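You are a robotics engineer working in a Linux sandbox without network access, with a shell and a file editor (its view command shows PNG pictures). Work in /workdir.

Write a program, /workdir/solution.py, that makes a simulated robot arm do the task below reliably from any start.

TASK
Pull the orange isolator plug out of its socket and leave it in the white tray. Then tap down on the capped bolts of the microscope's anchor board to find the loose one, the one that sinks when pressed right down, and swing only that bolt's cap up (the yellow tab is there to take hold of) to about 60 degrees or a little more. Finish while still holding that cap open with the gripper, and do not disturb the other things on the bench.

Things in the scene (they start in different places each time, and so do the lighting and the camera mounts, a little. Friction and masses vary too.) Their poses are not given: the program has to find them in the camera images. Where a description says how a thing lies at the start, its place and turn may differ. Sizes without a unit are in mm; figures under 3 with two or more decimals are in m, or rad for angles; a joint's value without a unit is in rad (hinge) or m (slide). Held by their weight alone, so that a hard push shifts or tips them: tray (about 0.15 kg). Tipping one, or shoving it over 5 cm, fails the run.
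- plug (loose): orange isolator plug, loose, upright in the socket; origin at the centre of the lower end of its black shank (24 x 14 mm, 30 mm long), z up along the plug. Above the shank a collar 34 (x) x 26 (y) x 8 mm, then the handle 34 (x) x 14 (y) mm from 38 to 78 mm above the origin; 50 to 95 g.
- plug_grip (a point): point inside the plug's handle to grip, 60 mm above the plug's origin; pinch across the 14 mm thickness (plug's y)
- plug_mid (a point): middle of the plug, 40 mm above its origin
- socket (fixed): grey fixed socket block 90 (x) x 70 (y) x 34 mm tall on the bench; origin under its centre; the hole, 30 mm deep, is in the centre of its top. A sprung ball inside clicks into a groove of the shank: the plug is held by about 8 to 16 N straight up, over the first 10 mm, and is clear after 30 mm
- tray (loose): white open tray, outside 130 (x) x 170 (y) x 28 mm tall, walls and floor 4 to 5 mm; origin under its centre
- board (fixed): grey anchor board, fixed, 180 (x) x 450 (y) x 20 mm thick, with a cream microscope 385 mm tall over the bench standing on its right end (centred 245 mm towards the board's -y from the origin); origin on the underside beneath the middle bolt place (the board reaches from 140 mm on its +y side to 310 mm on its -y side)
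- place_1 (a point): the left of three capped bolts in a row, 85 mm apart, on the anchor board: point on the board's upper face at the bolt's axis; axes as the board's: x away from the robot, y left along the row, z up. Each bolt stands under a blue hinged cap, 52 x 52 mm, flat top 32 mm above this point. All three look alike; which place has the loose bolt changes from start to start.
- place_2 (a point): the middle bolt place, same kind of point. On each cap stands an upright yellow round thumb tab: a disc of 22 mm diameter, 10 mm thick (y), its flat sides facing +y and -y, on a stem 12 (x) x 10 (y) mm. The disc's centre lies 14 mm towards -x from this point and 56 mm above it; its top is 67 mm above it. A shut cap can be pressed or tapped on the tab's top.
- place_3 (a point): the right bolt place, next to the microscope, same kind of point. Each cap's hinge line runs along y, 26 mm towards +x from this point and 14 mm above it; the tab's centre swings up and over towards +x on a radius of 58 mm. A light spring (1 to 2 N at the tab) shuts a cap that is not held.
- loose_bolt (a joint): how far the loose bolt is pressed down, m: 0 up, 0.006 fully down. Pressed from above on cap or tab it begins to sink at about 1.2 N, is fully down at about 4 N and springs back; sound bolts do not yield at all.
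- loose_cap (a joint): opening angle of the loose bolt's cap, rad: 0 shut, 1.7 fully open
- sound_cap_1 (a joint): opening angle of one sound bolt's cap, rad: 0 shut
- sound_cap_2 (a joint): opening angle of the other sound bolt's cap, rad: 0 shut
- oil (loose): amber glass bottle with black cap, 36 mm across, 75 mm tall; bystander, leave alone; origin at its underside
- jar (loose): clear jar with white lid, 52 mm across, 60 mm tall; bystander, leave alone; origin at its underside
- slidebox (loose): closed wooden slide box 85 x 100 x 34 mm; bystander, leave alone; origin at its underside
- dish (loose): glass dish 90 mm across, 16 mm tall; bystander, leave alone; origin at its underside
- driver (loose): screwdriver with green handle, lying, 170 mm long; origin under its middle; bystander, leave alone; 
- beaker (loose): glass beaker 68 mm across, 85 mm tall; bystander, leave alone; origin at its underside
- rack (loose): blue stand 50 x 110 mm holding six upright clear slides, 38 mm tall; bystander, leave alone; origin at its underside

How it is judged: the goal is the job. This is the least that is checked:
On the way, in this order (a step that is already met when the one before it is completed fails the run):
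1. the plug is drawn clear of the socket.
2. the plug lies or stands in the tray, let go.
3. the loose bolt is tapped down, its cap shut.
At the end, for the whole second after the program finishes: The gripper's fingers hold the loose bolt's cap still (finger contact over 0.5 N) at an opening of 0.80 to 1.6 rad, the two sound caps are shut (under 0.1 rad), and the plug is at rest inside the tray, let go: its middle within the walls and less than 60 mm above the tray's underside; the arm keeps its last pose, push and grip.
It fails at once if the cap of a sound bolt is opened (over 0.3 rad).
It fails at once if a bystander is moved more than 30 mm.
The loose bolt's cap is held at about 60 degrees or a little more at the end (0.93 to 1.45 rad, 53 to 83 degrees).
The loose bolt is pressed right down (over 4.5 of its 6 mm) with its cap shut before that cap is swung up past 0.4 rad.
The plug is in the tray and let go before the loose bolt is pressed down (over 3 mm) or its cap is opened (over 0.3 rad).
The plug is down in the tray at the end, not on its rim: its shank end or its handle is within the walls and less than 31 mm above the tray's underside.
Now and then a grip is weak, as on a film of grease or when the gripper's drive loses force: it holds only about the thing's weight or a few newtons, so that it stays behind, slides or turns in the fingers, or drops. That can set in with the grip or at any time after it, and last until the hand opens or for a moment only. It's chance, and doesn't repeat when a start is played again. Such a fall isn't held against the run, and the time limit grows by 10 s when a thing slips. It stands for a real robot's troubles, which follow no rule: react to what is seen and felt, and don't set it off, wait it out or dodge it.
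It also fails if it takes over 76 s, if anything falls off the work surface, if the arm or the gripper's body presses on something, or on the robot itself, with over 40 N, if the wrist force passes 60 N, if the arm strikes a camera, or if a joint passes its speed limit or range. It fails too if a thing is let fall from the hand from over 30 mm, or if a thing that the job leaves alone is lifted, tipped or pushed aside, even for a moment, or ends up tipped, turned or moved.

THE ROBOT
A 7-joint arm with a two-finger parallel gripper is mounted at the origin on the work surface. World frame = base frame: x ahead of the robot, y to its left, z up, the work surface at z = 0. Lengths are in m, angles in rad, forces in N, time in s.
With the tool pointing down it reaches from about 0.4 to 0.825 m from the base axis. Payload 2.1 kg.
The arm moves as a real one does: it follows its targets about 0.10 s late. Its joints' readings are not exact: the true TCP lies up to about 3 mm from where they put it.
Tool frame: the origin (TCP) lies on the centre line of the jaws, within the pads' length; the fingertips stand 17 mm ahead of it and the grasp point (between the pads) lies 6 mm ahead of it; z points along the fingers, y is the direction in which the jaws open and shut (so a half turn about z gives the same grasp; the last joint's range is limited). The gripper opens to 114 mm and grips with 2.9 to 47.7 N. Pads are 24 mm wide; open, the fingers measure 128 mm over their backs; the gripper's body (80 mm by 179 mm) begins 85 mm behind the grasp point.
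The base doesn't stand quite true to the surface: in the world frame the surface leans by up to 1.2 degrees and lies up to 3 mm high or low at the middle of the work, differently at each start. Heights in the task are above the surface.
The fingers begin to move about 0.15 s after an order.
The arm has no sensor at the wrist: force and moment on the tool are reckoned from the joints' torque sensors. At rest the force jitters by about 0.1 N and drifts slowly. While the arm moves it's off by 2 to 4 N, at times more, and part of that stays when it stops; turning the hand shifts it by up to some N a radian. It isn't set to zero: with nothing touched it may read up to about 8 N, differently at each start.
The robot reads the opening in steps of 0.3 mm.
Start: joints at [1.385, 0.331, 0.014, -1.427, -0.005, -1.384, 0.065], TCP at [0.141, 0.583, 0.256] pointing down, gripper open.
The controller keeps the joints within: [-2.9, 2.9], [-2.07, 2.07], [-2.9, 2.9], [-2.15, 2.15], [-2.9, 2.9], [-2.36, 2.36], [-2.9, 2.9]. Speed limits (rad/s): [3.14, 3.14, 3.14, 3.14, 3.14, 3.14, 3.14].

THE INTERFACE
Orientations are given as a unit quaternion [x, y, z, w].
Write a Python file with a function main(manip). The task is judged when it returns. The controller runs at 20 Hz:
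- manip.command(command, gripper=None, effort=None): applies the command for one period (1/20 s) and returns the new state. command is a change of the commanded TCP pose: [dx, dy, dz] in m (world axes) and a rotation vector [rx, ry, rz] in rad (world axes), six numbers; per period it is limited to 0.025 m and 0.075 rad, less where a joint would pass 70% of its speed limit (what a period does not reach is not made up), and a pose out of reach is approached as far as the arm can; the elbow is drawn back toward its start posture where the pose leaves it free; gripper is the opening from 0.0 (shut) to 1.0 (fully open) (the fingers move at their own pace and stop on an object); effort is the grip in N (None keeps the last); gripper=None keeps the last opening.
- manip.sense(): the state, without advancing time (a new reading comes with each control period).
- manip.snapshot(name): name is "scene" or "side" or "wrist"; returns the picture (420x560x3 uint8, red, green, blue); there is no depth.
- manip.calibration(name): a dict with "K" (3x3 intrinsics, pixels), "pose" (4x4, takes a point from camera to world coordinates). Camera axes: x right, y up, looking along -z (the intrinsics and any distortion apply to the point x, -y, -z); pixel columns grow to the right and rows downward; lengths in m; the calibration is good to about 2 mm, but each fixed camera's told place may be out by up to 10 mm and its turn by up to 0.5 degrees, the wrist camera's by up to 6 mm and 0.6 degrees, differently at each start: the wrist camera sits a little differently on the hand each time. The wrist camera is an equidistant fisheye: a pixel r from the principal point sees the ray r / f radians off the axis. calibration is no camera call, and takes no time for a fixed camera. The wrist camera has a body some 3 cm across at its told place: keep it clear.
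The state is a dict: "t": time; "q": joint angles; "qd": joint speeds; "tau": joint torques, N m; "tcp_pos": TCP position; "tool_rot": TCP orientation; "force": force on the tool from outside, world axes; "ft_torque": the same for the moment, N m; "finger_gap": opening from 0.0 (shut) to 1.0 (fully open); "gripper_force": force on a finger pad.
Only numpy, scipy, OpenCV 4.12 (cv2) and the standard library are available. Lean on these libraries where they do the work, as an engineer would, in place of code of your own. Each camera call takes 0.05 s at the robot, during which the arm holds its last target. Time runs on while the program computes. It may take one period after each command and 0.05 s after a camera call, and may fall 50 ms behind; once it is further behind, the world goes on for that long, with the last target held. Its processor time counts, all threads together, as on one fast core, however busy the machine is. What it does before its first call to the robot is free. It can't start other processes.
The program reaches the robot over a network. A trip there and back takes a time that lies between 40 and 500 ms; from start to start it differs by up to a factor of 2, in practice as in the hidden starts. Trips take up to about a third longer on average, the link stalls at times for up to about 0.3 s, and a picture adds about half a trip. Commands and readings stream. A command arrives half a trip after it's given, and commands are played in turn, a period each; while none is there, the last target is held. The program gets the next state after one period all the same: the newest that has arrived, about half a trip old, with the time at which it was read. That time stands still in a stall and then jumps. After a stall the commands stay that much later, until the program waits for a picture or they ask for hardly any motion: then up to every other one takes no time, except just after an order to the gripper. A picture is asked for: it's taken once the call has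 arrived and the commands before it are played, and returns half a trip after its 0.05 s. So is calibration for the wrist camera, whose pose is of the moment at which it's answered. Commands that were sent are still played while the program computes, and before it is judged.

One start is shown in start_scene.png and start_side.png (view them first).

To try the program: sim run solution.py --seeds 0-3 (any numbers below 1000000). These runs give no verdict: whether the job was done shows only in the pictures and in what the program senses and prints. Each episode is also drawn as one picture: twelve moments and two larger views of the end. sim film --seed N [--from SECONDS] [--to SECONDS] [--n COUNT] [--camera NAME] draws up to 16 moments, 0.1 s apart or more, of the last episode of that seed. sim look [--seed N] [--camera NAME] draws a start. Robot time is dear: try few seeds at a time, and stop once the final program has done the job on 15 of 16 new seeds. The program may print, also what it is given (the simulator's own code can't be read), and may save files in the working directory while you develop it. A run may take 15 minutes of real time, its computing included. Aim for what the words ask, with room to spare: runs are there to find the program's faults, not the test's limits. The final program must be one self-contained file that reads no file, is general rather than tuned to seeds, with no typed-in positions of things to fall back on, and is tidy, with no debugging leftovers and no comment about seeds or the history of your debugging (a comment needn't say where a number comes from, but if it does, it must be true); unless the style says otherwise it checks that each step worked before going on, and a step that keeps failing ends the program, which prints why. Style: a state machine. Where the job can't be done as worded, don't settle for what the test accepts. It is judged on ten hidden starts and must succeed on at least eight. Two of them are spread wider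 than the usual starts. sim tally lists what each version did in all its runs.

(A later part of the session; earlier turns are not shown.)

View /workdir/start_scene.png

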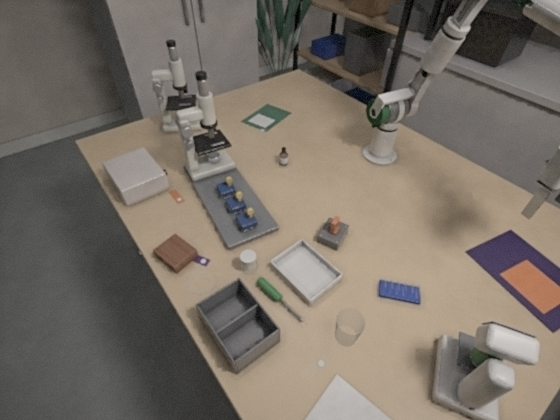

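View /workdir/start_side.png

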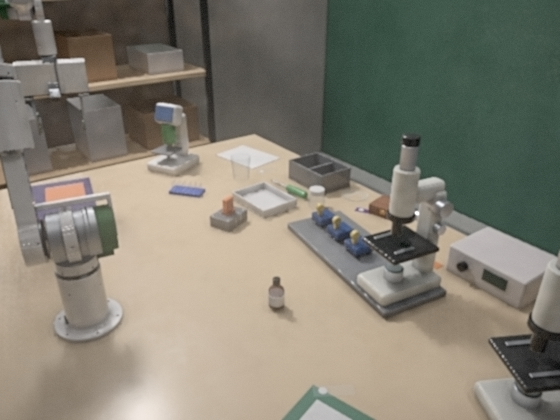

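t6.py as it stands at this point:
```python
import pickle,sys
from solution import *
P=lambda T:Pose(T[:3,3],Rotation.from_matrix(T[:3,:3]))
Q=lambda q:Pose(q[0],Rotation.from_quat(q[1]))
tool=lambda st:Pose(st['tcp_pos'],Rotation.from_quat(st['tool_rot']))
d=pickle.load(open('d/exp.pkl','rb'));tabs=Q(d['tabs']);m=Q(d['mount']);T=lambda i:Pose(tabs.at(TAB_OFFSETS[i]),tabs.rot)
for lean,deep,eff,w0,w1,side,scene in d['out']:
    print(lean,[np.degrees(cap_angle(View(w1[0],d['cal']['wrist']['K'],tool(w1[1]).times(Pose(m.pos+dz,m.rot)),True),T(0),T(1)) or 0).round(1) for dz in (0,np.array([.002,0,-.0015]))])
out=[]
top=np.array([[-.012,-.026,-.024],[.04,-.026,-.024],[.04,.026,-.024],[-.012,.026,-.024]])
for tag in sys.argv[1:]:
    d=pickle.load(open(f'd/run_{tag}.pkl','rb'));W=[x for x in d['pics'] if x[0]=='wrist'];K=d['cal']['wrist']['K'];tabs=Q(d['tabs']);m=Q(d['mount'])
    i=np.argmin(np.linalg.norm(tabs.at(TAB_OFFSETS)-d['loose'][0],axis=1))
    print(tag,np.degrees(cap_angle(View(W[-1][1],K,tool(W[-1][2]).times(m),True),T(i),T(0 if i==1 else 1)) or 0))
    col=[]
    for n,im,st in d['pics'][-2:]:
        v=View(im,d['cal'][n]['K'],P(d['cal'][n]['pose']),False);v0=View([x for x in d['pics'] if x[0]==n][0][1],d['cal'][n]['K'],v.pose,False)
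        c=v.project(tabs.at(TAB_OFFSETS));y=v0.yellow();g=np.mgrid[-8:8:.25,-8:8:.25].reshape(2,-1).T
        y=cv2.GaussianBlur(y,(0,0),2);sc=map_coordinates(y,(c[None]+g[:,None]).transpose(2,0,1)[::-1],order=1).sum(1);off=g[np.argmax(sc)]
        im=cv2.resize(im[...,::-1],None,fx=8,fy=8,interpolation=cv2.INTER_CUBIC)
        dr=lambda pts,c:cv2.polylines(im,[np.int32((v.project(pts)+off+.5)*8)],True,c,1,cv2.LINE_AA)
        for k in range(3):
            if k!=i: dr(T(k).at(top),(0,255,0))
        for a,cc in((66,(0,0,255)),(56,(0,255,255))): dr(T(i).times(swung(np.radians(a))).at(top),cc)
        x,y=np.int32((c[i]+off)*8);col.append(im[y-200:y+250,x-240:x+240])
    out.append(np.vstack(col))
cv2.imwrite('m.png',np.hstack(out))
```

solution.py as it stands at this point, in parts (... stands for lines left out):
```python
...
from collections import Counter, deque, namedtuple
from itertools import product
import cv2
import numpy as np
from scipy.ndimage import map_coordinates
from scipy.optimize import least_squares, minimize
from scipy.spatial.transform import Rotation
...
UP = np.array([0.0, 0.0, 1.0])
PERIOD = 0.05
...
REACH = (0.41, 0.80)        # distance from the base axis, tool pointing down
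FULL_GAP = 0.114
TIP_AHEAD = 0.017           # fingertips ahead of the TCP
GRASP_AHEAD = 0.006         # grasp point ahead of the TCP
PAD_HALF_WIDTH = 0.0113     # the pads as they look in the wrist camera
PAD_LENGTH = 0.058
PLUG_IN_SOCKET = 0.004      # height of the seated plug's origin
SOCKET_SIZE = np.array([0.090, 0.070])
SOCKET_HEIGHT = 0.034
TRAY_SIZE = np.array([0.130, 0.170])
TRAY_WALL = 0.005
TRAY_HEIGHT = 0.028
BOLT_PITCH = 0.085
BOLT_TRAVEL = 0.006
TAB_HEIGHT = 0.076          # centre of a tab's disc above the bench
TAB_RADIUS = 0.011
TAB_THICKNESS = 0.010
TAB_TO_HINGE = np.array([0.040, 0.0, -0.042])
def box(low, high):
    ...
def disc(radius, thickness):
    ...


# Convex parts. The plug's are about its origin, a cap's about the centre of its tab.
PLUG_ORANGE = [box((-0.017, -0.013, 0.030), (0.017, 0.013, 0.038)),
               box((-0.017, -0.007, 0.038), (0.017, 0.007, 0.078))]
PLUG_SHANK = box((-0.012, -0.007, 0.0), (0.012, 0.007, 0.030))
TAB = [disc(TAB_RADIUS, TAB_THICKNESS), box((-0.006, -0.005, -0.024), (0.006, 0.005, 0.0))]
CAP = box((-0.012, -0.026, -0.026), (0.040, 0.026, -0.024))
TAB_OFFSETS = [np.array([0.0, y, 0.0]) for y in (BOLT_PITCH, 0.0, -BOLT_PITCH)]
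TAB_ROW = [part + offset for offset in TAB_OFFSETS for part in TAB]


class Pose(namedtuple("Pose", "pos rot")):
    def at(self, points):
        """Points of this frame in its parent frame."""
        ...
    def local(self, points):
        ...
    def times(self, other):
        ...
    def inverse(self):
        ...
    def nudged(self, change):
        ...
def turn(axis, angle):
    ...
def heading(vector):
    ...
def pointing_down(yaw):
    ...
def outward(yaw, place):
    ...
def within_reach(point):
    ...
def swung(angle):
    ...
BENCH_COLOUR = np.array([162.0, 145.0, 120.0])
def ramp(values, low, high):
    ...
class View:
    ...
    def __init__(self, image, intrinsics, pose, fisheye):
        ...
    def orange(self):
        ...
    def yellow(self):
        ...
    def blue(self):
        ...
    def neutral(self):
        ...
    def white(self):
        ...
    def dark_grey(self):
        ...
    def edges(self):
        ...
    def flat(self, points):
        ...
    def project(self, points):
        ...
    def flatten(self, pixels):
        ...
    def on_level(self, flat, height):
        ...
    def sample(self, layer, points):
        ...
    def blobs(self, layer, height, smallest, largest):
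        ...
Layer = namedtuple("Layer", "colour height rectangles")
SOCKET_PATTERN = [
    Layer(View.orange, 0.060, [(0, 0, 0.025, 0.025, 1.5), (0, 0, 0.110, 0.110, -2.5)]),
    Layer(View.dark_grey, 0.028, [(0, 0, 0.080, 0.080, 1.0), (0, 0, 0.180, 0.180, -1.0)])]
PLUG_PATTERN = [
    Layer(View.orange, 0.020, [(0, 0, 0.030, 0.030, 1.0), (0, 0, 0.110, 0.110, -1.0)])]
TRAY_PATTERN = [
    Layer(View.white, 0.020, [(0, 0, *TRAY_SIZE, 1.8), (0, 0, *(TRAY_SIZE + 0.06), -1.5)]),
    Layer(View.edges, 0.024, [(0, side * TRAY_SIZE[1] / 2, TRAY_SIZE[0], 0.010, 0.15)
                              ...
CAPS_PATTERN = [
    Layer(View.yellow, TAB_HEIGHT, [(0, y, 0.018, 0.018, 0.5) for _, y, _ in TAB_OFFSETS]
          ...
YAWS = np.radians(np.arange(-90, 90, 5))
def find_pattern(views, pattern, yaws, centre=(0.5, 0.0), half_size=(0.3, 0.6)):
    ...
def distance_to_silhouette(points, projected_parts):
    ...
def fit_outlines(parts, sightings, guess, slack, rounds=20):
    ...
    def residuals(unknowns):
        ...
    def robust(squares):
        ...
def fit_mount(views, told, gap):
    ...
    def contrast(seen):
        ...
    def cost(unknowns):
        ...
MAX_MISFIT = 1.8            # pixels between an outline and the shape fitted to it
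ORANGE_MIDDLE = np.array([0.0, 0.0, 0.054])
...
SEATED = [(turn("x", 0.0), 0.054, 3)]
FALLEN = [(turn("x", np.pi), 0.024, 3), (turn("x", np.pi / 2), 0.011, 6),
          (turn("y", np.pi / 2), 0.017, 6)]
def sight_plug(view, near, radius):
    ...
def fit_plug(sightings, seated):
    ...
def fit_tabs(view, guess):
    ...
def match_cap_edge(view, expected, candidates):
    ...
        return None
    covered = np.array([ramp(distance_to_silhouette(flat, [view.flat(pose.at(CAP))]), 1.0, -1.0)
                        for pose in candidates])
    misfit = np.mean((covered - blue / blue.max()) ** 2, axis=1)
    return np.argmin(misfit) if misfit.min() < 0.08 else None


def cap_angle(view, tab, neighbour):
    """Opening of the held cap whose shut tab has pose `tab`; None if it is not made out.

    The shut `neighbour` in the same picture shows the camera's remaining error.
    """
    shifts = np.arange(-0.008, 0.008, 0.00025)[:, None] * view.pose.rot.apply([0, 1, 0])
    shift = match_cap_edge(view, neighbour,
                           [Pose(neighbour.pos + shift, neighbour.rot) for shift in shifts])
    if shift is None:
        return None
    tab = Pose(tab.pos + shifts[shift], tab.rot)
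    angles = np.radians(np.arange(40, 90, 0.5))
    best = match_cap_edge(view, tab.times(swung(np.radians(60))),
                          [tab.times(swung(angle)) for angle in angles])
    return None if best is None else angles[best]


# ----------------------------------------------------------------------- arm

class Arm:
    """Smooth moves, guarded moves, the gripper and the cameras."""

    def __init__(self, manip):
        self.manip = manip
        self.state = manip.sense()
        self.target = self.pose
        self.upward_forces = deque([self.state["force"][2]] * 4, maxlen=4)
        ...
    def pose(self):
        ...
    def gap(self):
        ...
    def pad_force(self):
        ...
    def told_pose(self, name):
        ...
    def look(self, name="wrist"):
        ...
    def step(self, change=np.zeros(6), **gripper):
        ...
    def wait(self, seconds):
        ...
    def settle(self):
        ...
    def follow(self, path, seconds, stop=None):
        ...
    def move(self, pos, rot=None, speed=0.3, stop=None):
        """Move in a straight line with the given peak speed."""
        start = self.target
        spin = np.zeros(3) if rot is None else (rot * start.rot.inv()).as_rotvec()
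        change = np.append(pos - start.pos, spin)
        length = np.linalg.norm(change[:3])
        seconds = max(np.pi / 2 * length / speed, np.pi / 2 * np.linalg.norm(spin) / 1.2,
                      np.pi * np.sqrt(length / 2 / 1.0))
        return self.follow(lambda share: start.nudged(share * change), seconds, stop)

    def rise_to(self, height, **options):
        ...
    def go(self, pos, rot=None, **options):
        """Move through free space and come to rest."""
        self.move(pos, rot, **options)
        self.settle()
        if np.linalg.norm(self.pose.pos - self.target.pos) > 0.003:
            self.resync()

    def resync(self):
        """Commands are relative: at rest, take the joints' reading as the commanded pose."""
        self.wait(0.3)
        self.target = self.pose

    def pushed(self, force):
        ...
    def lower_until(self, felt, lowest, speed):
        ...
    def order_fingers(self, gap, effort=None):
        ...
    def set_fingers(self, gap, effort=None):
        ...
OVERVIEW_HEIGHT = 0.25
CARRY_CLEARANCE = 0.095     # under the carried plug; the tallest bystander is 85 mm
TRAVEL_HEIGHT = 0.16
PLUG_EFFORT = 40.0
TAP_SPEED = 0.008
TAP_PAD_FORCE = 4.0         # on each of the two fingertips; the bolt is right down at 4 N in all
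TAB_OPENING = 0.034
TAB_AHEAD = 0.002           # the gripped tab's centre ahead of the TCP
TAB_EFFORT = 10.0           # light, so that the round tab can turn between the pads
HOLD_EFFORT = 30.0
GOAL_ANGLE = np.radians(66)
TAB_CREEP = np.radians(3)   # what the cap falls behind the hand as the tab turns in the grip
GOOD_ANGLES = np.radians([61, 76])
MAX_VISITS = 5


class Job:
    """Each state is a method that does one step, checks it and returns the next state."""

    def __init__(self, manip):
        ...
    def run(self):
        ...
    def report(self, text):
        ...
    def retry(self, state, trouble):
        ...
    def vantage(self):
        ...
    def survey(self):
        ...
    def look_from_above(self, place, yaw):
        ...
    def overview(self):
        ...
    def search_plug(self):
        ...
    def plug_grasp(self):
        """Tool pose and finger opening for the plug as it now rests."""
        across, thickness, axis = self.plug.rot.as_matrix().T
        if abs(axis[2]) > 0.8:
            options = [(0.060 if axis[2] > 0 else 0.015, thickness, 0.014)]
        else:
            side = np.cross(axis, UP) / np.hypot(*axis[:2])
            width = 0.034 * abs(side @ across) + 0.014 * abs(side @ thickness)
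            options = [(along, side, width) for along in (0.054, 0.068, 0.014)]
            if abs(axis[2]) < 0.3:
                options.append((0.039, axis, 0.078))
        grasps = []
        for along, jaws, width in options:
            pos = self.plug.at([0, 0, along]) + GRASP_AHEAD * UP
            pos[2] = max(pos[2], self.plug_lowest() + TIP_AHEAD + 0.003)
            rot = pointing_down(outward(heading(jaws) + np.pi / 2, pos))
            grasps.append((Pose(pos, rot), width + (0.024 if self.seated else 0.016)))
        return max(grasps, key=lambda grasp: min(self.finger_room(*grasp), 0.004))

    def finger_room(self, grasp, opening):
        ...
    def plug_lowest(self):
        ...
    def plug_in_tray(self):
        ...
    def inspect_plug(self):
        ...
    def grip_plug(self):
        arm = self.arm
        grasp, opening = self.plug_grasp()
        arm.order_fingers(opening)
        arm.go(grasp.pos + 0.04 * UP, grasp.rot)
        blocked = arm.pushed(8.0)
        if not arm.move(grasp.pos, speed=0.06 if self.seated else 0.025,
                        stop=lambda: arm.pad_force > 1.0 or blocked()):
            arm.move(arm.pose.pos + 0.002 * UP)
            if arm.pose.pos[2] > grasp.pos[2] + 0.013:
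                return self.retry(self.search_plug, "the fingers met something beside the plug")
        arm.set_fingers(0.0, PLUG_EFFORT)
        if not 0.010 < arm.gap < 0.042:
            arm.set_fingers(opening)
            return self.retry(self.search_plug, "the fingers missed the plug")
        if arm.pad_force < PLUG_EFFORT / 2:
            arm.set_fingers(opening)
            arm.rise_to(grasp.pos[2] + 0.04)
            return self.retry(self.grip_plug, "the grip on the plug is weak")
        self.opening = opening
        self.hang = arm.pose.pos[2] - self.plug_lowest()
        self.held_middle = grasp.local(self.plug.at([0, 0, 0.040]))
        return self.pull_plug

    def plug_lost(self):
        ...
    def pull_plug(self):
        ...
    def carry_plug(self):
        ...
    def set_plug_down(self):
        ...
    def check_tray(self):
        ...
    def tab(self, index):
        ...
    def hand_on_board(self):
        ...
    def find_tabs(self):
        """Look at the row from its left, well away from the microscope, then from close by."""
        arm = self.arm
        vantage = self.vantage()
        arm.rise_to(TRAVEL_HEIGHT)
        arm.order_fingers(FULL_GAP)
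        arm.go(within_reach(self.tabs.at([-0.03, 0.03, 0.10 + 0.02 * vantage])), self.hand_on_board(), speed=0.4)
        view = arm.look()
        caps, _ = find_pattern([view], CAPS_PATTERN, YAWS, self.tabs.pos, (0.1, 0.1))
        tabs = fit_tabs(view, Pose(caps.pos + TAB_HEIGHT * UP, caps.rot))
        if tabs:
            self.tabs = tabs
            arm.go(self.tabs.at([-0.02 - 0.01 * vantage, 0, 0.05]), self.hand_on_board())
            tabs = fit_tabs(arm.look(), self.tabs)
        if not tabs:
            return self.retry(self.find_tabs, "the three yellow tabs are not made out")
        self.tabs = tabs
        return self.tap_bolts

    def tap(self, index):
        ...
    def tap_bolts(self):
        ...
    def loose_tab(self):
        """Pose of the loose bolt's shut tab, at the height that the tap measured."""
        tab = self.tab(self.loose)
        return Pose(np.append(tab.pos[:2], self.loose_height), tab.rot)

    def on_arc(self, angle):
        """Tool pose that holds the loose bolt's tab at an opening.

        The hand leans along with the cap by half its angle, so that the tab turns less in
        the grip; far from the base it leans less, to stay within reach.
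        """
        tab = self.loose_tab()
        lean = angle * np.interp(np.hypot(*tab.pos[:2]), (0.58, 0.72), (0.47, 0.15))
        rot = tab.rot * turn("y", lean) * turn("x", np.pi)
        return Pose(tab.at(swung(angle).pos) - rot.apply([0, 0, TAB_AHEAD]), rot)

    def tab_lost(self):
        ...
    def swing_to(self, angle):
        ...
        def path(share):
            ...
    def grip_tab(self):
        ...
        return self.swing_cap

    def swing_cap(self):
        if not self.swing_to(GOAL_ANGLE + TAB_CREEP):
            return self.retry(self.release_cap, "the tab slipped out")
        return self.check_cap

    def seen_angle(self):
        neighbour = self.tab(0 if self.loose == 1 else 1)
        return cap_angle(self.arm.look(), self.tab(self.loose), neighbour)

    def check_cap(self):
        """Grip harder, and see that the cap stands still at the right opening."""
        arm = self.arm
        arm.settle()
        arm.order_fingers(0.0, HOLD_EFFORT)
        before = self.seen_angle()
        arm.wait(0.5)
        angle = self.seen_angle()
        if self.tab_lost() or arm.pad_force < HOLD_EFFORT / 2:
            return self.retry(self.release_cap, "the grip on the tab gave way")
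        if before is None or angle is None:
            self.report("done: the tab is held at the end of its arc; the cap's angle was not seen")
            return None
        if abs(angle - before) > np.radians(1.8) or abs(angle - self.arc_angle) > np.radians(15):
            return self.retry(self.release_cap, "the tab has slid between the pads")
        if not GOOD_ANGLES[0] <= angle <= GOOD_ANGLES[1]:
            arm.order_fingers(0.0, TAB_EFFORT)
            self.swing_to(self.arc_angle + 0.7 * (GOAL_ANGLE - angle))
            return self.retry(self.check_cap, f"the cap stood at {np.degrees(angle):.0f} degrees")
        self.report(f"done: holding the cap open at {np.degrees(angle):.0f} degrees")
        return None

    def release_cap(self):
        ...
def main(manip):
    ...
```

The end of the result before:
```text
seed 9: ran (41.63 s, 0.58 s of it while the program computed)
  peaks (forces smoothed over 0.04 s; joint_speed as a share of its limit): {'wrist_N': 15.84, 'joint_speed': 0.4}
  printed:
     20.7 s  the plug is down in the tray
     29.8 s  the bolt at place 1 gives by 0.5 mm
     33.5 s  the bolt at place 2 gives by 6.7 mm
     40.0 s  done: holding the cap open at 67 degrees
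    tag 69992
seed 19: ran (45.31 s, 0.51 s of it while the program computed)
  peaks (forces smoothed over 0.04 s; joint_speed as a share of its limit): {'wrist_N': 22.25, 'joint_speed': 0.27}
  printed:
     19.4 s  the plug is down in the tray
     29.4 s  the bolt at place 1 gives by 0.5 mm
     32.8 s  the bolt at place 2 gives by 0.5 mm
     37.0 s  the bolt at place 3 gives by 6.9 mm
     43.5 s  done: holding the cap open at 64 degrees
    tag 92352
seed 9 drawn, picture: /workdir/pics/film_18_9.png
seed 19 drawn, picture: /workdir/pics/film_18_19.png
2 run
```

```bash
cd /workdir; python3 - <<'E'
s=open('solution.py').read()
def rep(a,b):
    global s
    assert s.count(a)==1,a
    s=s.replace(a,b)
rep("if not 0.010 < arm.gap < 0.042:","if not 0.010 < arm.gap < opening - 0.004:")
rep("        self.wait(0.3)\n        self.target = self.pose","        self.settle()\n        self.target = self.pose")
rep("""        arm.go(within_reach(self.tabs.at([-0.03, 0.03, 0.10 + 0.02 * vantage])), self.hand_on_board(), speed=0.4)
""","""        eye = self.tabs.at([-0.03, 0.03, 0.10 + 0.02 * vantage])
        arm.go(within_reach(eye), self.hand_on_board(), speed=0.4)
""")
rep("np.pi * np.sqrt(length / 2 / 1.0))","np.pi * np.sqrt(length / 2 / ACCELERATION))")
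rep("np.linalg.norm(spin) / 1.2,","np.linalg.norm(spin) / TURN_RATE,")
rep("\nclass Arm:","\nACCELERATION = 1.0\nTURN_RATE = 1.2\n\n\nclass Arm:")
rep("with the cap by half its angle","with the cap by nearly half its angle")
rep("""        if abs(axis[2]) > 0.8:
            options""","""        # Options, the best first: (distance along the plug, direction of the jaws, width there).
        if abs(axis[2]) > 0.8:
            options""")
open('solution.py','w').write(s)
E
awk 'length>100' solution.py; sed -n '1,/^# -* arm/p' solution.py | sed -n '225,400p'; sim run solution.py --seeds 100-103
```

```text

def find_pattern(views, pattern, yaws, centre=(0.5, 0.0), half_size=(0.3, 0.6)):
    """Match a pattern against top-down maps of the views: (pose on the bench, score)."""
    cell, margin = 0.005, 30
    xs, ys = (np.arange(c - h - margin * cell, c + h + margin * cell, cell)
              for c, h in zip(centre, half_size))
    x, y = np.meshgrid(xs, ys, indexing="ij")
    maps = []
    for layer in pattern:
        points = np.dstack([x, y, np.full_like(x, layer.height)])
        maps.append(np.mean([cv2.remap(layer.colour(view), np.float32(view.project(points)),
                                       None, cv2.INTER_LINEAR) for view in views], axis=0))
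    x, y = x[margin:-margin, margin:-margin], y[margin:-margin, margin:-margin]
    reachable = np.abs(np.hypot(x, y) - np.mean(REACH)) < np.ptp(REACH) / 2 + 0.06
    span = np.arange(-margin, margin + 1) * cell
    dx, dy = np.meshgrid(span, span, indexing="ij")
    best = (None, -np.inf)
    for yaw in yaws:
        u, v = dx * np.cos(yaw) + dy * np.sin(yaw), dy * np.cos(yaw) - dx * np.sin(yaw)
        score = np.where(reachable, 0.0, -10.0)
        for layer, top_down in zip(pattern, maps):
            kernel = np.zeros(u.shape, np.float32)
            for cx, cy, size_x, size_y, weight in layer.rectangles:
                inside = (ramp(size_x / 2 - np.abs(u - cx), -cell / 2, cell / 2)
                          * ramp(size_y / 2 - np.abs(v - cy), -cell / 2, cell / 2))
                kernel += weight * inside / inside.sum()
            score += cv2.matchTemplate(top_down, kernel, cv2.TM_CCORR)
        peak = np.unravel_index(np.argmax(score), score.shape)
        if score[peak] > best[1]:
            best = (Pose(np.array([x[peak], y[peak], 0.0]), turn("z", yaw)), score[peak])
    return best


# ------------------------------------------------------ exact fits to outlines

def distance_to_silhouette(points, projected_parts):
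    """Signed distance in pixels from points to a union of convex shapes, negative inside."""
    distances = []
    for corners in projected_parts:
        hull = corners[cv2.convexHull(np.float32(corners), returnPoints=False)[:, 0]]
        edges = np.diff(hull, axis=0, append=hull[:1])
        normals = edges[:, ::-1] * (1, -1) / (np.linalg.norm(edges, axis=1, keepdims=True) + 1e-9)
        distances.append((points @ normals.T - (hull * normals).sum(axis=1)).max(axis=1))
    return np.min(distances, axis=0)


def fit_outlines(parts, sightings, guess, slack, rounds=20):
    """Fit a shape to (view, outline) pairs: (pose, typical misfit in pixels).

    `slack` is the expected error of the guess, three shifts and three turns.
    A seventh unknown takes up the blur that widens or narrows an outline.
    """
    slack = np.append(slack, 1.0)
    corners = np.vstack(parts)
    cuts = np.cumsum([len(part) for part in parts])[:-1]

    def residuals(unknowns):
        change = unknowns * slack
        world = guess.nudged(change).at(corners)
        misfit = [distance_to_silhouette(outline, np.split(view.flat(world), cuts)) - change[6]
                  for view, outline in sightings]
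        return np.concatenate(misfit + [unknowns])

    def robust(squares):
        """Cauchy loss on the outline's points, plain squares on the prior."""
        loss = np.array([np.log1p(squares), 1 / (1 + squares), -1 / (1 + squares) ** 2])
        loss[:, -7:] = squares[-7:], np.ones(7), np.zeros(7)
        return loss

    rough = least_squares(residuals, np.zeros(7), max_nfev=rounds // 2, ftol=1e-2)
    fit = least_squares(residuals, rough.x, loss=robust, max_nfev=rounds, ftol=1e-3)
    return guess.nudged(fit.x * slack), np.mean(np.minimum(np.abs(fit.fun[:-7]), 3.0))


def fit_mount(views, told, gap):
    """Correct the wrist camera's pose on the hand from the edges of the two pads.

    Returns the mount and the contrast of the least distinct edge.
    """
    brightness = np.mean([view.r for view in views], axis=0)
    along = np.linspace(0.08, 0.92, 16)[:, None]
    inner, outer = [], []
    for side in (-1, 1):
        corner = np.array([-PAD_HALF_WIDTH, side * gap / 2, TIP_AHEAD])
        across = np.array([0.0, side * 0.0007, 0.0])
        for edge in ([2 * PAD_HALF_WIDTH, 0, 0], [0, 0, -PAD_LENGTH]):
            inner.append(corner + along * edge + across)
            outer.append(corner + along * edge - across)
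    points = np.array([inner, outer])
    camera = View(np.zeros((4, 4, 3), np.uint8), views[0].intrinsics, told, True)

    def contrast(seen):
        pad, behind = np.moveaxis(camera.sample(brightness, seen), -3, 0)
        return np.tanh((behind - pad) / 60).mean(axis=-1)

    steps = np.arange(-0.010, 0.0101, 0.001)
    shifts = np.array(list(product(steps, steps, steps[2::2][:-1])))
    scores = contrast(points - shifts[:, None, None, None]).sum(axis=-1)
    slack = np.array([0.004] * 3 + [0.006] * 3)

    def cost(unknowns):
        camera.pose = told.nudged(unknowns * slack)
        return 0.004 * unknowns @ unknowns - contrast(points).sum()

    start = np.append(shifts[np.argmax(scores)], np.zeros(3)) / slack
    fit = minimize(cost, start, method="Nelder-Mead", options={
        "initial_simplex": np.vstack([start, start + 0.2 * np.eye(6)]), "maxfev": 300})
    camera.pose = told.nudged(fit.x * slack)
    return camera.pose, contrast(points).min()


# ------------------------------------------------------------- task's things

MAX_MISFIT = 1.8            # pixels between an outline and the shape fitted to it
ORANGE_MIDDLE = np.array([0.0, 0.0, 0.054])
# Ways the plug can rest: (tilt, height of ORANGE_MIDDLE, number of headings to try).
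SEATED = [(turn("x", 0.0), 0.054, 3)]
FALLEN = [(turn("x", np.pi), 0.024, 3), (turn("x", np.pi / 2), 0.011, 6),
          (turn("y", np.pi / 2), 0.017, 6)]


def sight_plug(view, near, radius):
    """Outline of the plug-sized orange patch nearest to a place, as (place, outline)."""
    patches = view.blobs(view.orange(), near[2], 4e-4, 35e-4)
    patches = [patch for patch in patches if np.linalg.norm(patch[0] - near) < radius]
    return min(patches, key=lambda patch: np.linalg.norm(patch[0] - near), default=None)


def fit_plug(sightings, seated):
    """The plug's pose from its outlines, trying each way it may rest: (pose, misfit)."""
    view, outline = sightings[-1]
    slack = [0.02, 0.02, 0.004, 0.012, 0.012, 1.0] if seated else [0.02] * 3 + [0.15, 0.15, 1.0]
    fits = []
    for tilt, height, headings in SEATED if seated else SEATED + FALLEN:
        middle = view.on_level(outline.mean(axis=0), height + PLUG_IN_SOCKET)
        for yaw in np.arange(headings) * np.pi / 3:
            guess = Pose(middle, turn("z", yaw) * tilt)
            pose, misfit = fit_outlines([part - ORANGE_MIDDLE for part in PLUG_ORANGE],
                                        sightings, guess, slack, rounds=10)
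            pose = Pose(pose.at(-ORANGE_MIDDLE), pose.rot)
            shank = pose.at(0.6 * PLUG_SHANK + 0.4 * PLUG_SHANK.mean(axis=0))
            pale_shank = 0.0 if seated else np.mean(view.sample(view.g, shank) > 75)
            fits.append((misfit + 0.4 * pale_shank, pose, misfit))
    return min(fits, key=lambda fit: fit[0])[1:]


def fit_tabs(view, guess):
    """Pose of the middle tab, with the board's axes; None unless all three tabs fit."""
    patches = view.blobs(view.yellow(), guess.pos[2], 0.8e-4, 10e-4)
    outlines = []
    for tab in guess.at(TAB_OFFSETS):
        near = [patch for patch in patches if np.linalg.norm(patch[0] - tab) < 0.03]
        if not near:
            return None
        outlines.append(min(near, key=lambda patch: np.linalg.norm(patch[0] - tab))[1])
    pose, misfit = fit_outlines(TAB_ROW, [(view, np.vstack(outlines))], guess,
                                [0.02, 0.02, 0.006, 0.004, 0.002, 0.2])
    return pose if misfit < MAX_MISFIT else None


def match_cap_edge(view, expected, candidates):
    """Index of the candidate pose whose cap ends where the blue does; None if none does.

    Looks across the cap's free edge, along a strip that the tab and fingers leave in view.
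    """
    side = np.sign(expected.local(view.pose.pos)[1])
    strip = expected.at(list(product(np.arange(-0.032, 0.008, 0.0005),
                                     side * np.array([0.018, 0.020, 0.022]), [-0.024])))
    blue, flat = view.sample(view.blue(), strip), view.flat(strip)
    if np.ptp(blue) < 0.3:
        return None
    covered = np.array([ramp(distance_to_silhouette(flat, [view.flat(pose.at(CAP))]), 1.0, -1.0)
                        for pose in candidates])
    misfit = np.mean((covered - blue / blue.max()) ** 2, axis=1)
    return np.argmin(misfit) if misfit.min() < 0.08 else None

seed 100: ran (38.23 s, 0.51 s of it while the program computed)
  peaks (forces smoothed over 0.04 s; joint_speed as a share of its limit): {'wrist_N': 17.46, 'joint_speed': 0.43}
  printed:
     19.4 s  the plug is down in the tray
     30.4 s  the bolt at place 1 gives by 6.7 mm
     36.9 s  done: holding the cap open at 70 degrees
seed 101: ran (43.81 s, 0.58 s of it while the program computed)
  peaks (forces smoothed over 0.04 s; joint_speed as a share of its limit): {'wrist_N': 20.73, 'joint_speed': 0.42}
  printed:
     19.4 s  the plug is down in the tray
     29.7 s  the bolt at place 1 gives by 0.3 mm
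     33.9 s  the bolt at place 2 gives by 6.7 mm
     41.1 s  the cap stood at 59 degrees
     42.5 s  done: holding the cap open at 63 degrees
seed 102: ran (45.46 s, 0.59 s of it while the program computed)
  peaks (forces smoothed over 0.04 s; joint_speed as a share of its limit): {'wrist_N': 21.44, 'joint_speed': 0.42}
  printed:
     21.6 s  the plug is down in the tray
     30.5 s  the bolt at place 1 gives by 0.4 mm
     33.6 s  the bolt at place 2 gives by 0.4 mm
     37.6 s  the bolt at place 3 gives by 6.7 mm
     44.1 s  done: holding the cap open at 66 degrees
seed 103: ran (41.2 s, 0.58 s of it while the program computed)
  peaks (forces smoothed over 0.04 s; joint_speed as a share of its limit): {'wrist_N': 17.22, 'joint_speed': 0.45}
  printed:
     20.8 s  the plug is down in the tray
     29.7 s  the bolt at place 1 gives by 0.4 mm
     33.4 s  the bolt at place 2 gives by 6.7 mm
     39.9 s  done: holding the cap open at 65 degrees
seed 100 drawn, picture: /workdir/pics/film_22_100.png
seed 101 drawn, picture: /workdir/pics/film_22_101.png
seed 102 drawn, picture: /workdir/pics/film_22_102.png
seed 103 drawn, picture: /workdir/pics/film_22_103.png
4 run
```

```bash
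cd /workdir; cat > ends.py <<'E'
import sys,glob,os,cv2,numpy as np
I=[]
for s in sys.argv[1:]:
    f=max(glob.glob(f'pics/film_*_{s}.png'),key=os.path.getmtime);im=cv2.imread(f)[675:].copy();cv2.putText(im,s,(520,30),0,.8,(0,0,255),2);I.append(im[:,100:1150])
cv2.imwrite('m.png',np.vstack([np.hstack(I[i:i+2]) for i in range(0,len(I),2)]))
E
python3 ends.py 100 101 102 103
```

View /workdir/m.png

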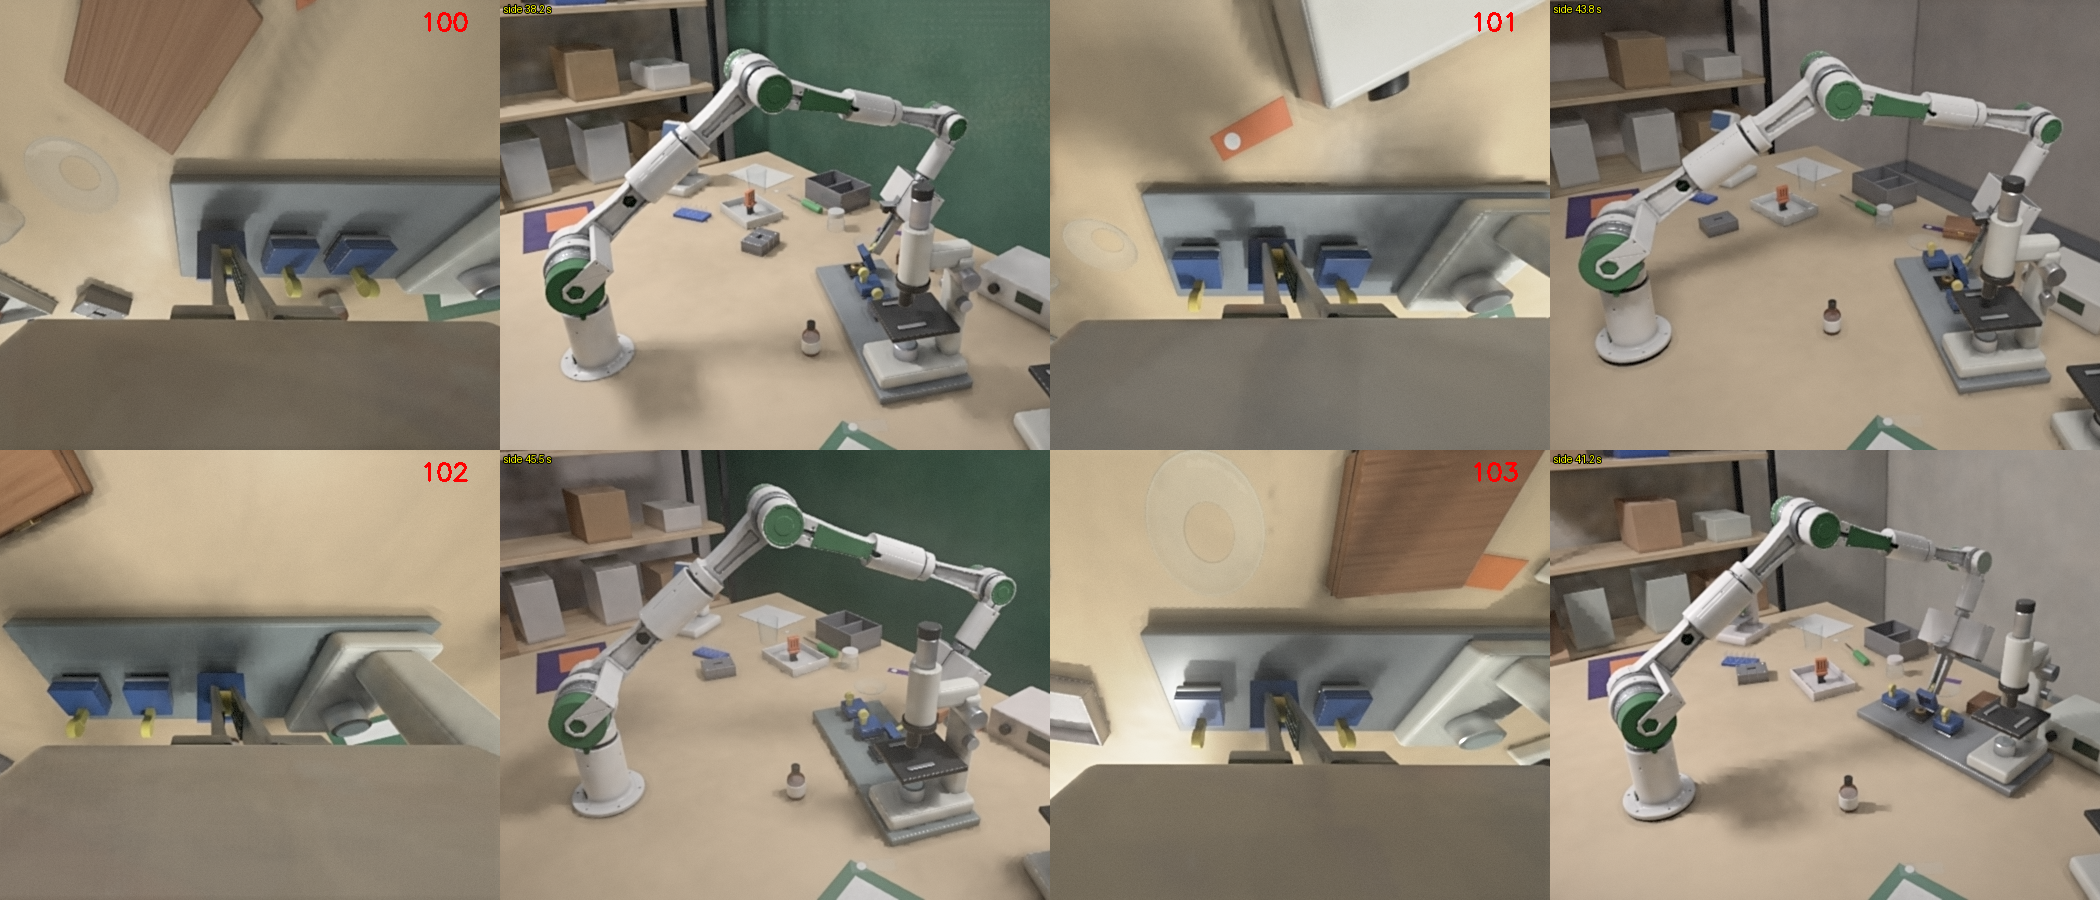

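```bash
cd /workdir; sim run solution.py --seeds 104-109 | grep -v drawn; python3 ends.py 104 105 106 107 108 109
```

View /workdir/m.png

```text
seed 104: ran (44.69 s, 0.58 s of it while the program computed)
  peaks (forces smoothed over 0.04 s; joint_speed as a share of its limit): {'wrist_N': 23.33, 'joint_speed': 0.48}
  printed:
     20.3 s  the plug is down in the tray
     29.6 s  the bolt at place 1 gives by 0.5 mm
     32.9 s  the bolt at place 2 gives by 0.4 mm
     36.7 s  the bolt at place 3 gives by 6.0 mm
     43.3 s  done: holding the cap open at 68 degrees
seed 105: ran (62.47 s, 0.57 s of it while the program computed)
  peaks (forces smoothed over 0.04 s; joint_speed as a share of its limit): {'wrist_N': 20.04, 'joint_speed': 0.4}
  printed:
     20.1 s  the plug is down in the tray
     29.8 s  the bolt at place 1 gives by 6.7 mm
     36.9 s  the cap stood at 59 degrees
     39.0 s  the cap stood at 59 degrees
     40.3 s  the tab has slid between the pads
     51.2 s  the cap stood at 60 degrees
     52.5 s  the tab has slid between the pads
    giving up at check_cap: the tab has slid between the pads
seed 106: ran (45.63 s, 0.58 s of it while the program computed)
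  peaks (forces smoothed over 0.04 s; joint_speed as a share of its limit): {'wrist_N': 20.69, 'joint_speed': 0.44}
  printed:
     21.1 s  the plug is down in the tray
     30.1 s  the bolt at place 1 gives by 0.4 mm
     33.5 s  the bolt at place 2 gives by 0.4 mm
     37.7 s  the bolt at place 3 gives by 5.7 mm
     44.3 s  done: holding the cap open at 64 degrees
seed 107: ran (40.78 s, 0.55 s of it while the program computed)
  peaks (forces smoothed over 0.04 s; joint_speed as a share of its limit): {'wrist_N': 20.56, 'joint_speed': 0.26}
  printed:
     19.2 s  the plug is down in the tray
     28.3 s  the bolt at place 1 gives by 0.5 mm
     32.8 s  the bolt at place 2 gives by 6.9 mm
     39.4 s  done: holding the cap open at 68 degrees
seed 108: ran (40.25 s, 0.56 s of it while the program computed)
  peaks (forces smoothed over 0.04 s; joint_speed as a share of its limit): {'wrist_N': 18.83, 'joint_speed': 0.41}
  printed:
     19.8 s  the plug is down in the tray
     28.5 s  the bolt at place 1 gives by 0.4 mm
     32.2 s  the bolt at place 2 gives by 6.8 mm
     38.9 s  done: holding the cap open at 67 degrees
seed 109: ran (42.91 s, 0.6 s of it while the program computed)
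  peaks (forces smoothed over 0.04 s; joint_speed as a share of its limit): {'wrist_N': 17.4, 'joint_speed': 0.39}
  printed:
     20.0 s  the plug is down in the tray
     28.8 s  the bolt at place 1 gives by 0.5 mm
     32.8 s  the bolt at place 2 gives by 6.8 mm
     40.0 s  the cap stood at 60 degrees
     41.6 s  done: holding the cap open at 63 degrees
6 run
```

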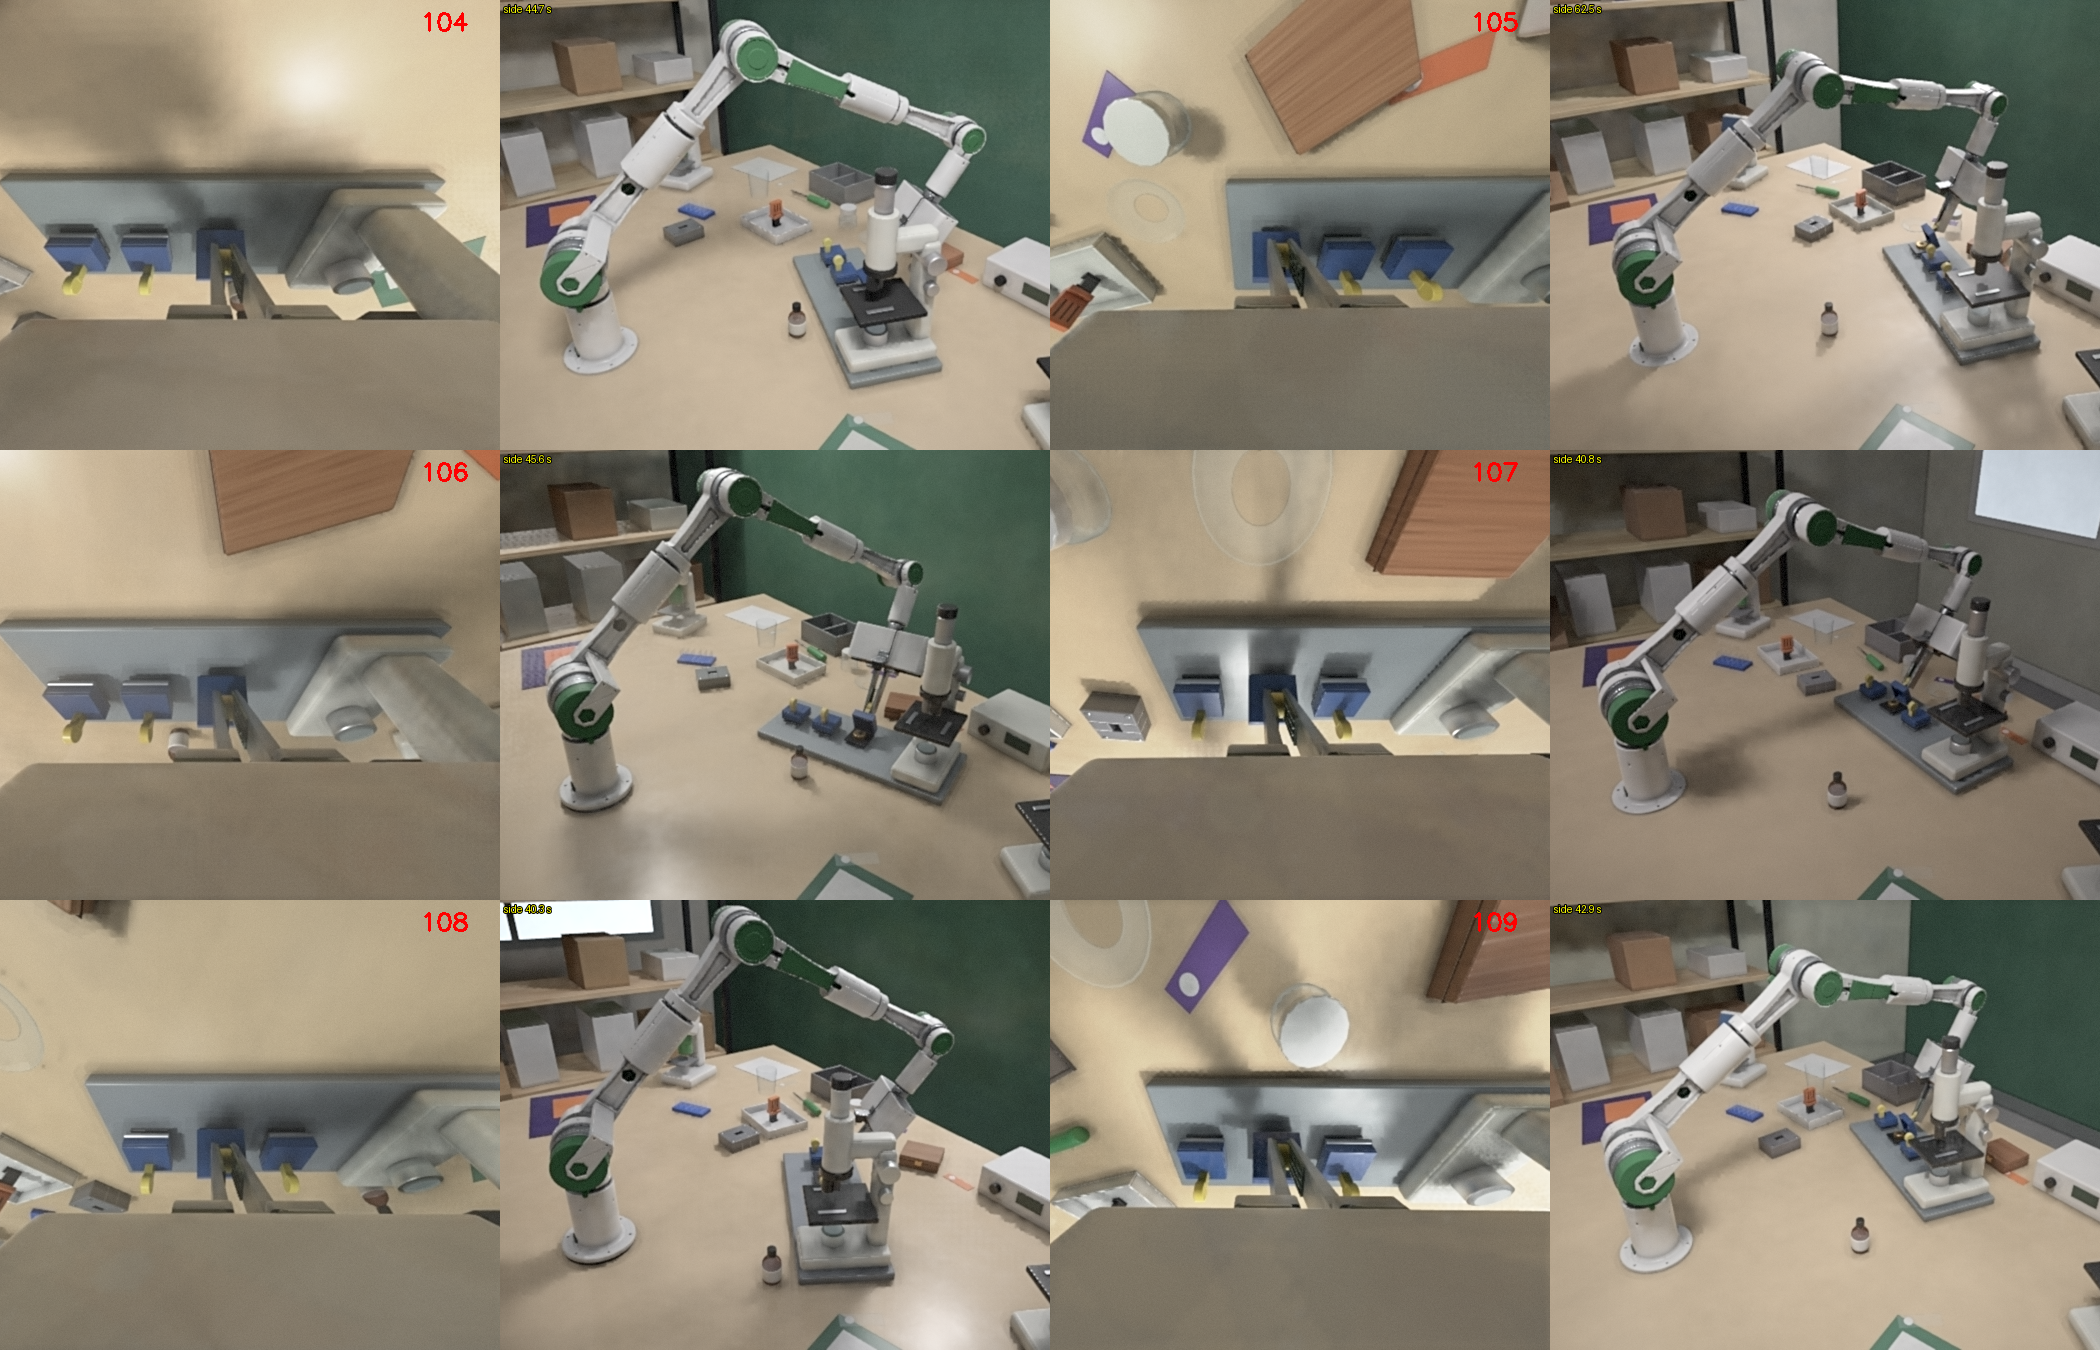

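```bash
cd /workdir; python3 - <<'E'
s=open('solution.py').read()
def rep(a,b):
    global s
    assert s.count(a)==1,a
    s=s.replace(a,b)
def between(a,b,new):
    global s
    i=s.index(a);j=s.index(b,i);s=s[:i]+new+s[j:]
rep("CAP = box((-0.012, -0.026, -0.026), (0.040, 0.026, -0.024))\n","CAP_TOP = box((-0.012, -0.026, -0.026), (0.040, 0.026, -0.024))\nCAP = box((-0.012, -0.026, -0.040), (0.040, 0.026, -0.024))\n")
rep("def match_cap_edge(view, expected, candidates):","def match_cap_edge(view, shape, expected, candidates):")
rep("whose cap ends where","whose `shape` ends where")
rep("[view.flat(pose.at(CAP))]","[view.flat(pose.at(shape))]")
between("def cap_angle(","# ----------------------------------------------------------------------- arm",'''def cap_angles(view, tab, neighbour):
    """Least and greatest opening that the held cap may have; None if it is not made out.

    `tab` is the pose of its shut tab. The two angles differ when the cap's front face is
    in view, as that face is blue or pale depending on the light. The shut `neighbour`
    in the same picture shows the camera's remaining error.
    """
    shifts = np.arange(-0.008, 0.008, 0.00025)[:, None] * view.pose.rot.apply([0, 1, 0])
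    shift = match_cap_edge(view, CAP_TOP, neighbour,
                           [Pose(neighbour.pos + shift, neighbour.rot) for shift in shifts])
    if shift is None:
        return None
    tab = Pose(tab.pos + shifts[shift], tab.rot)
    angles = np.radians(np.arange(40, 90, 0.5))
    caps = [tab.times(swung(angle)) for angle in angles]
    matches = [match_cap_edge(view, shape, tab.times(swung(np.radians(60))), caps)
               for shape in (CAP_TOP, CAP)]
    return None if None in matches else np.sort(angles[matches])


''')
rep("def seen_angle(self)","def seen_angles(self)")
rep("return cap_angle(self","return cap_angles(self")
between("        before = self.seen_angle()","        if not GOOD_ANGLES",'''        before = self.seen_angles()
        arm.wait(0.5)
        seen = self.seen_angles()
        if self.tab_lost() or arm.pad_force < HOLD_EFFORT / 2:
            return self.retry(self.release_cap, "the grip on the tab gave way")
        if before is None or seen is None:
            self.report("done: the tab is held at the end of its arc; the cap's angle was not seen")
            return None
        angle = np.clip(self.arc_angle - TAB_CREEP, *seen)
        if abs(seen[0] - before[0]) > np.radians(1.8) or self.arc_angle - angle > np.radians(15):
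            return self.retry(self.release_cap, "the tab has slid between the pads")
''')
rep('''        if not GOOD_ANGLES[0] <= angle <= GOOD_ANGLES[1]:''','''        if angle < LEAST_ANGLE:''')
rep("GOOD_ANGLES = np.radians([61, 76])","LEAST_ANGLE = np.radians(61)")
rep('''        self.report(f"done: holding the cap open at {np.degrees(angle):.0f} degrees")''','''        low, high = np.degrees(seen)
        self.report(f"done: holding the cap open, seen at {low:.0f} to {high:.0f} degrees")''')
rep("(0.58, 0.72), (0.47, 0.15)","(0.66, 0.74), (0.47, 0.22)")
open('solution.py','w').write(s)
t=open('t6.py').read().replace('cap_angle(','ca(').replace(" or 0)",")").replace("P=lambda","ca=lambda *a:(lambda r:np.zeros(2) if r is None else r)(cap_angles(*a))\nP=lambda",1).replace("print(tag,","print(tag,np.hypot(*d['loose'][0][:2]).round(3),")
open('t6.py','w').write(t)
E
python3 t6.py 58792 29013 18246 69992 92352;  cat solution.py dbg_tail.py > dbg.py; sim run dbg.py --seeds 105 | tee o.txt; python3 t6.py $(awk '/tag/{print $2}' o.txt) 69992 92352 | tail -3
```

View /workdir/m.png

```text
0 [array([0., 0.]), array([0., 0.])]
30 [array([65.5, 73.5]), array([65., 73.])]
46 [array([65., 65.]), array([63., 63.])]
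30 [array([66.5, 75. ]), array([66.5, 75. ])]
30 [array([59.5, 62. ]), array([59. , 60.5])]
46 [array([41.5, 41.5]), array([42., 42.])]
58792 0.491 [64.5 69.5]
29013 0.578 [65. 72.]
18246 0.579 [66.5 74. ]
69992 0.487 [67. 75.]
92352 0.562 [64.5 71. ]
seed 105: ran (37.69 s, 0.59 s of it while the program computed)
  peaks (forces smoothed over 0.04 s; joint_speed as a share of its limit): {'wrist_N': 22.91, 'joint_speed': 0.4}
  printed:
     19.8 s  the plug is down in the tray
     29.7 s  the bolt at place 1 gives by 6.7 mm
     36.1 s  done: holding the cap open, seen at 69 to 78 degrees
    tag 13723
seed 105 drawn, picture: /workdir/pics/film_29_105.png
1 run
13723 0.647 [69.  77.5]
69992 0.487 [67. 75.]
92352 0.562 [64.5 71. ]
```

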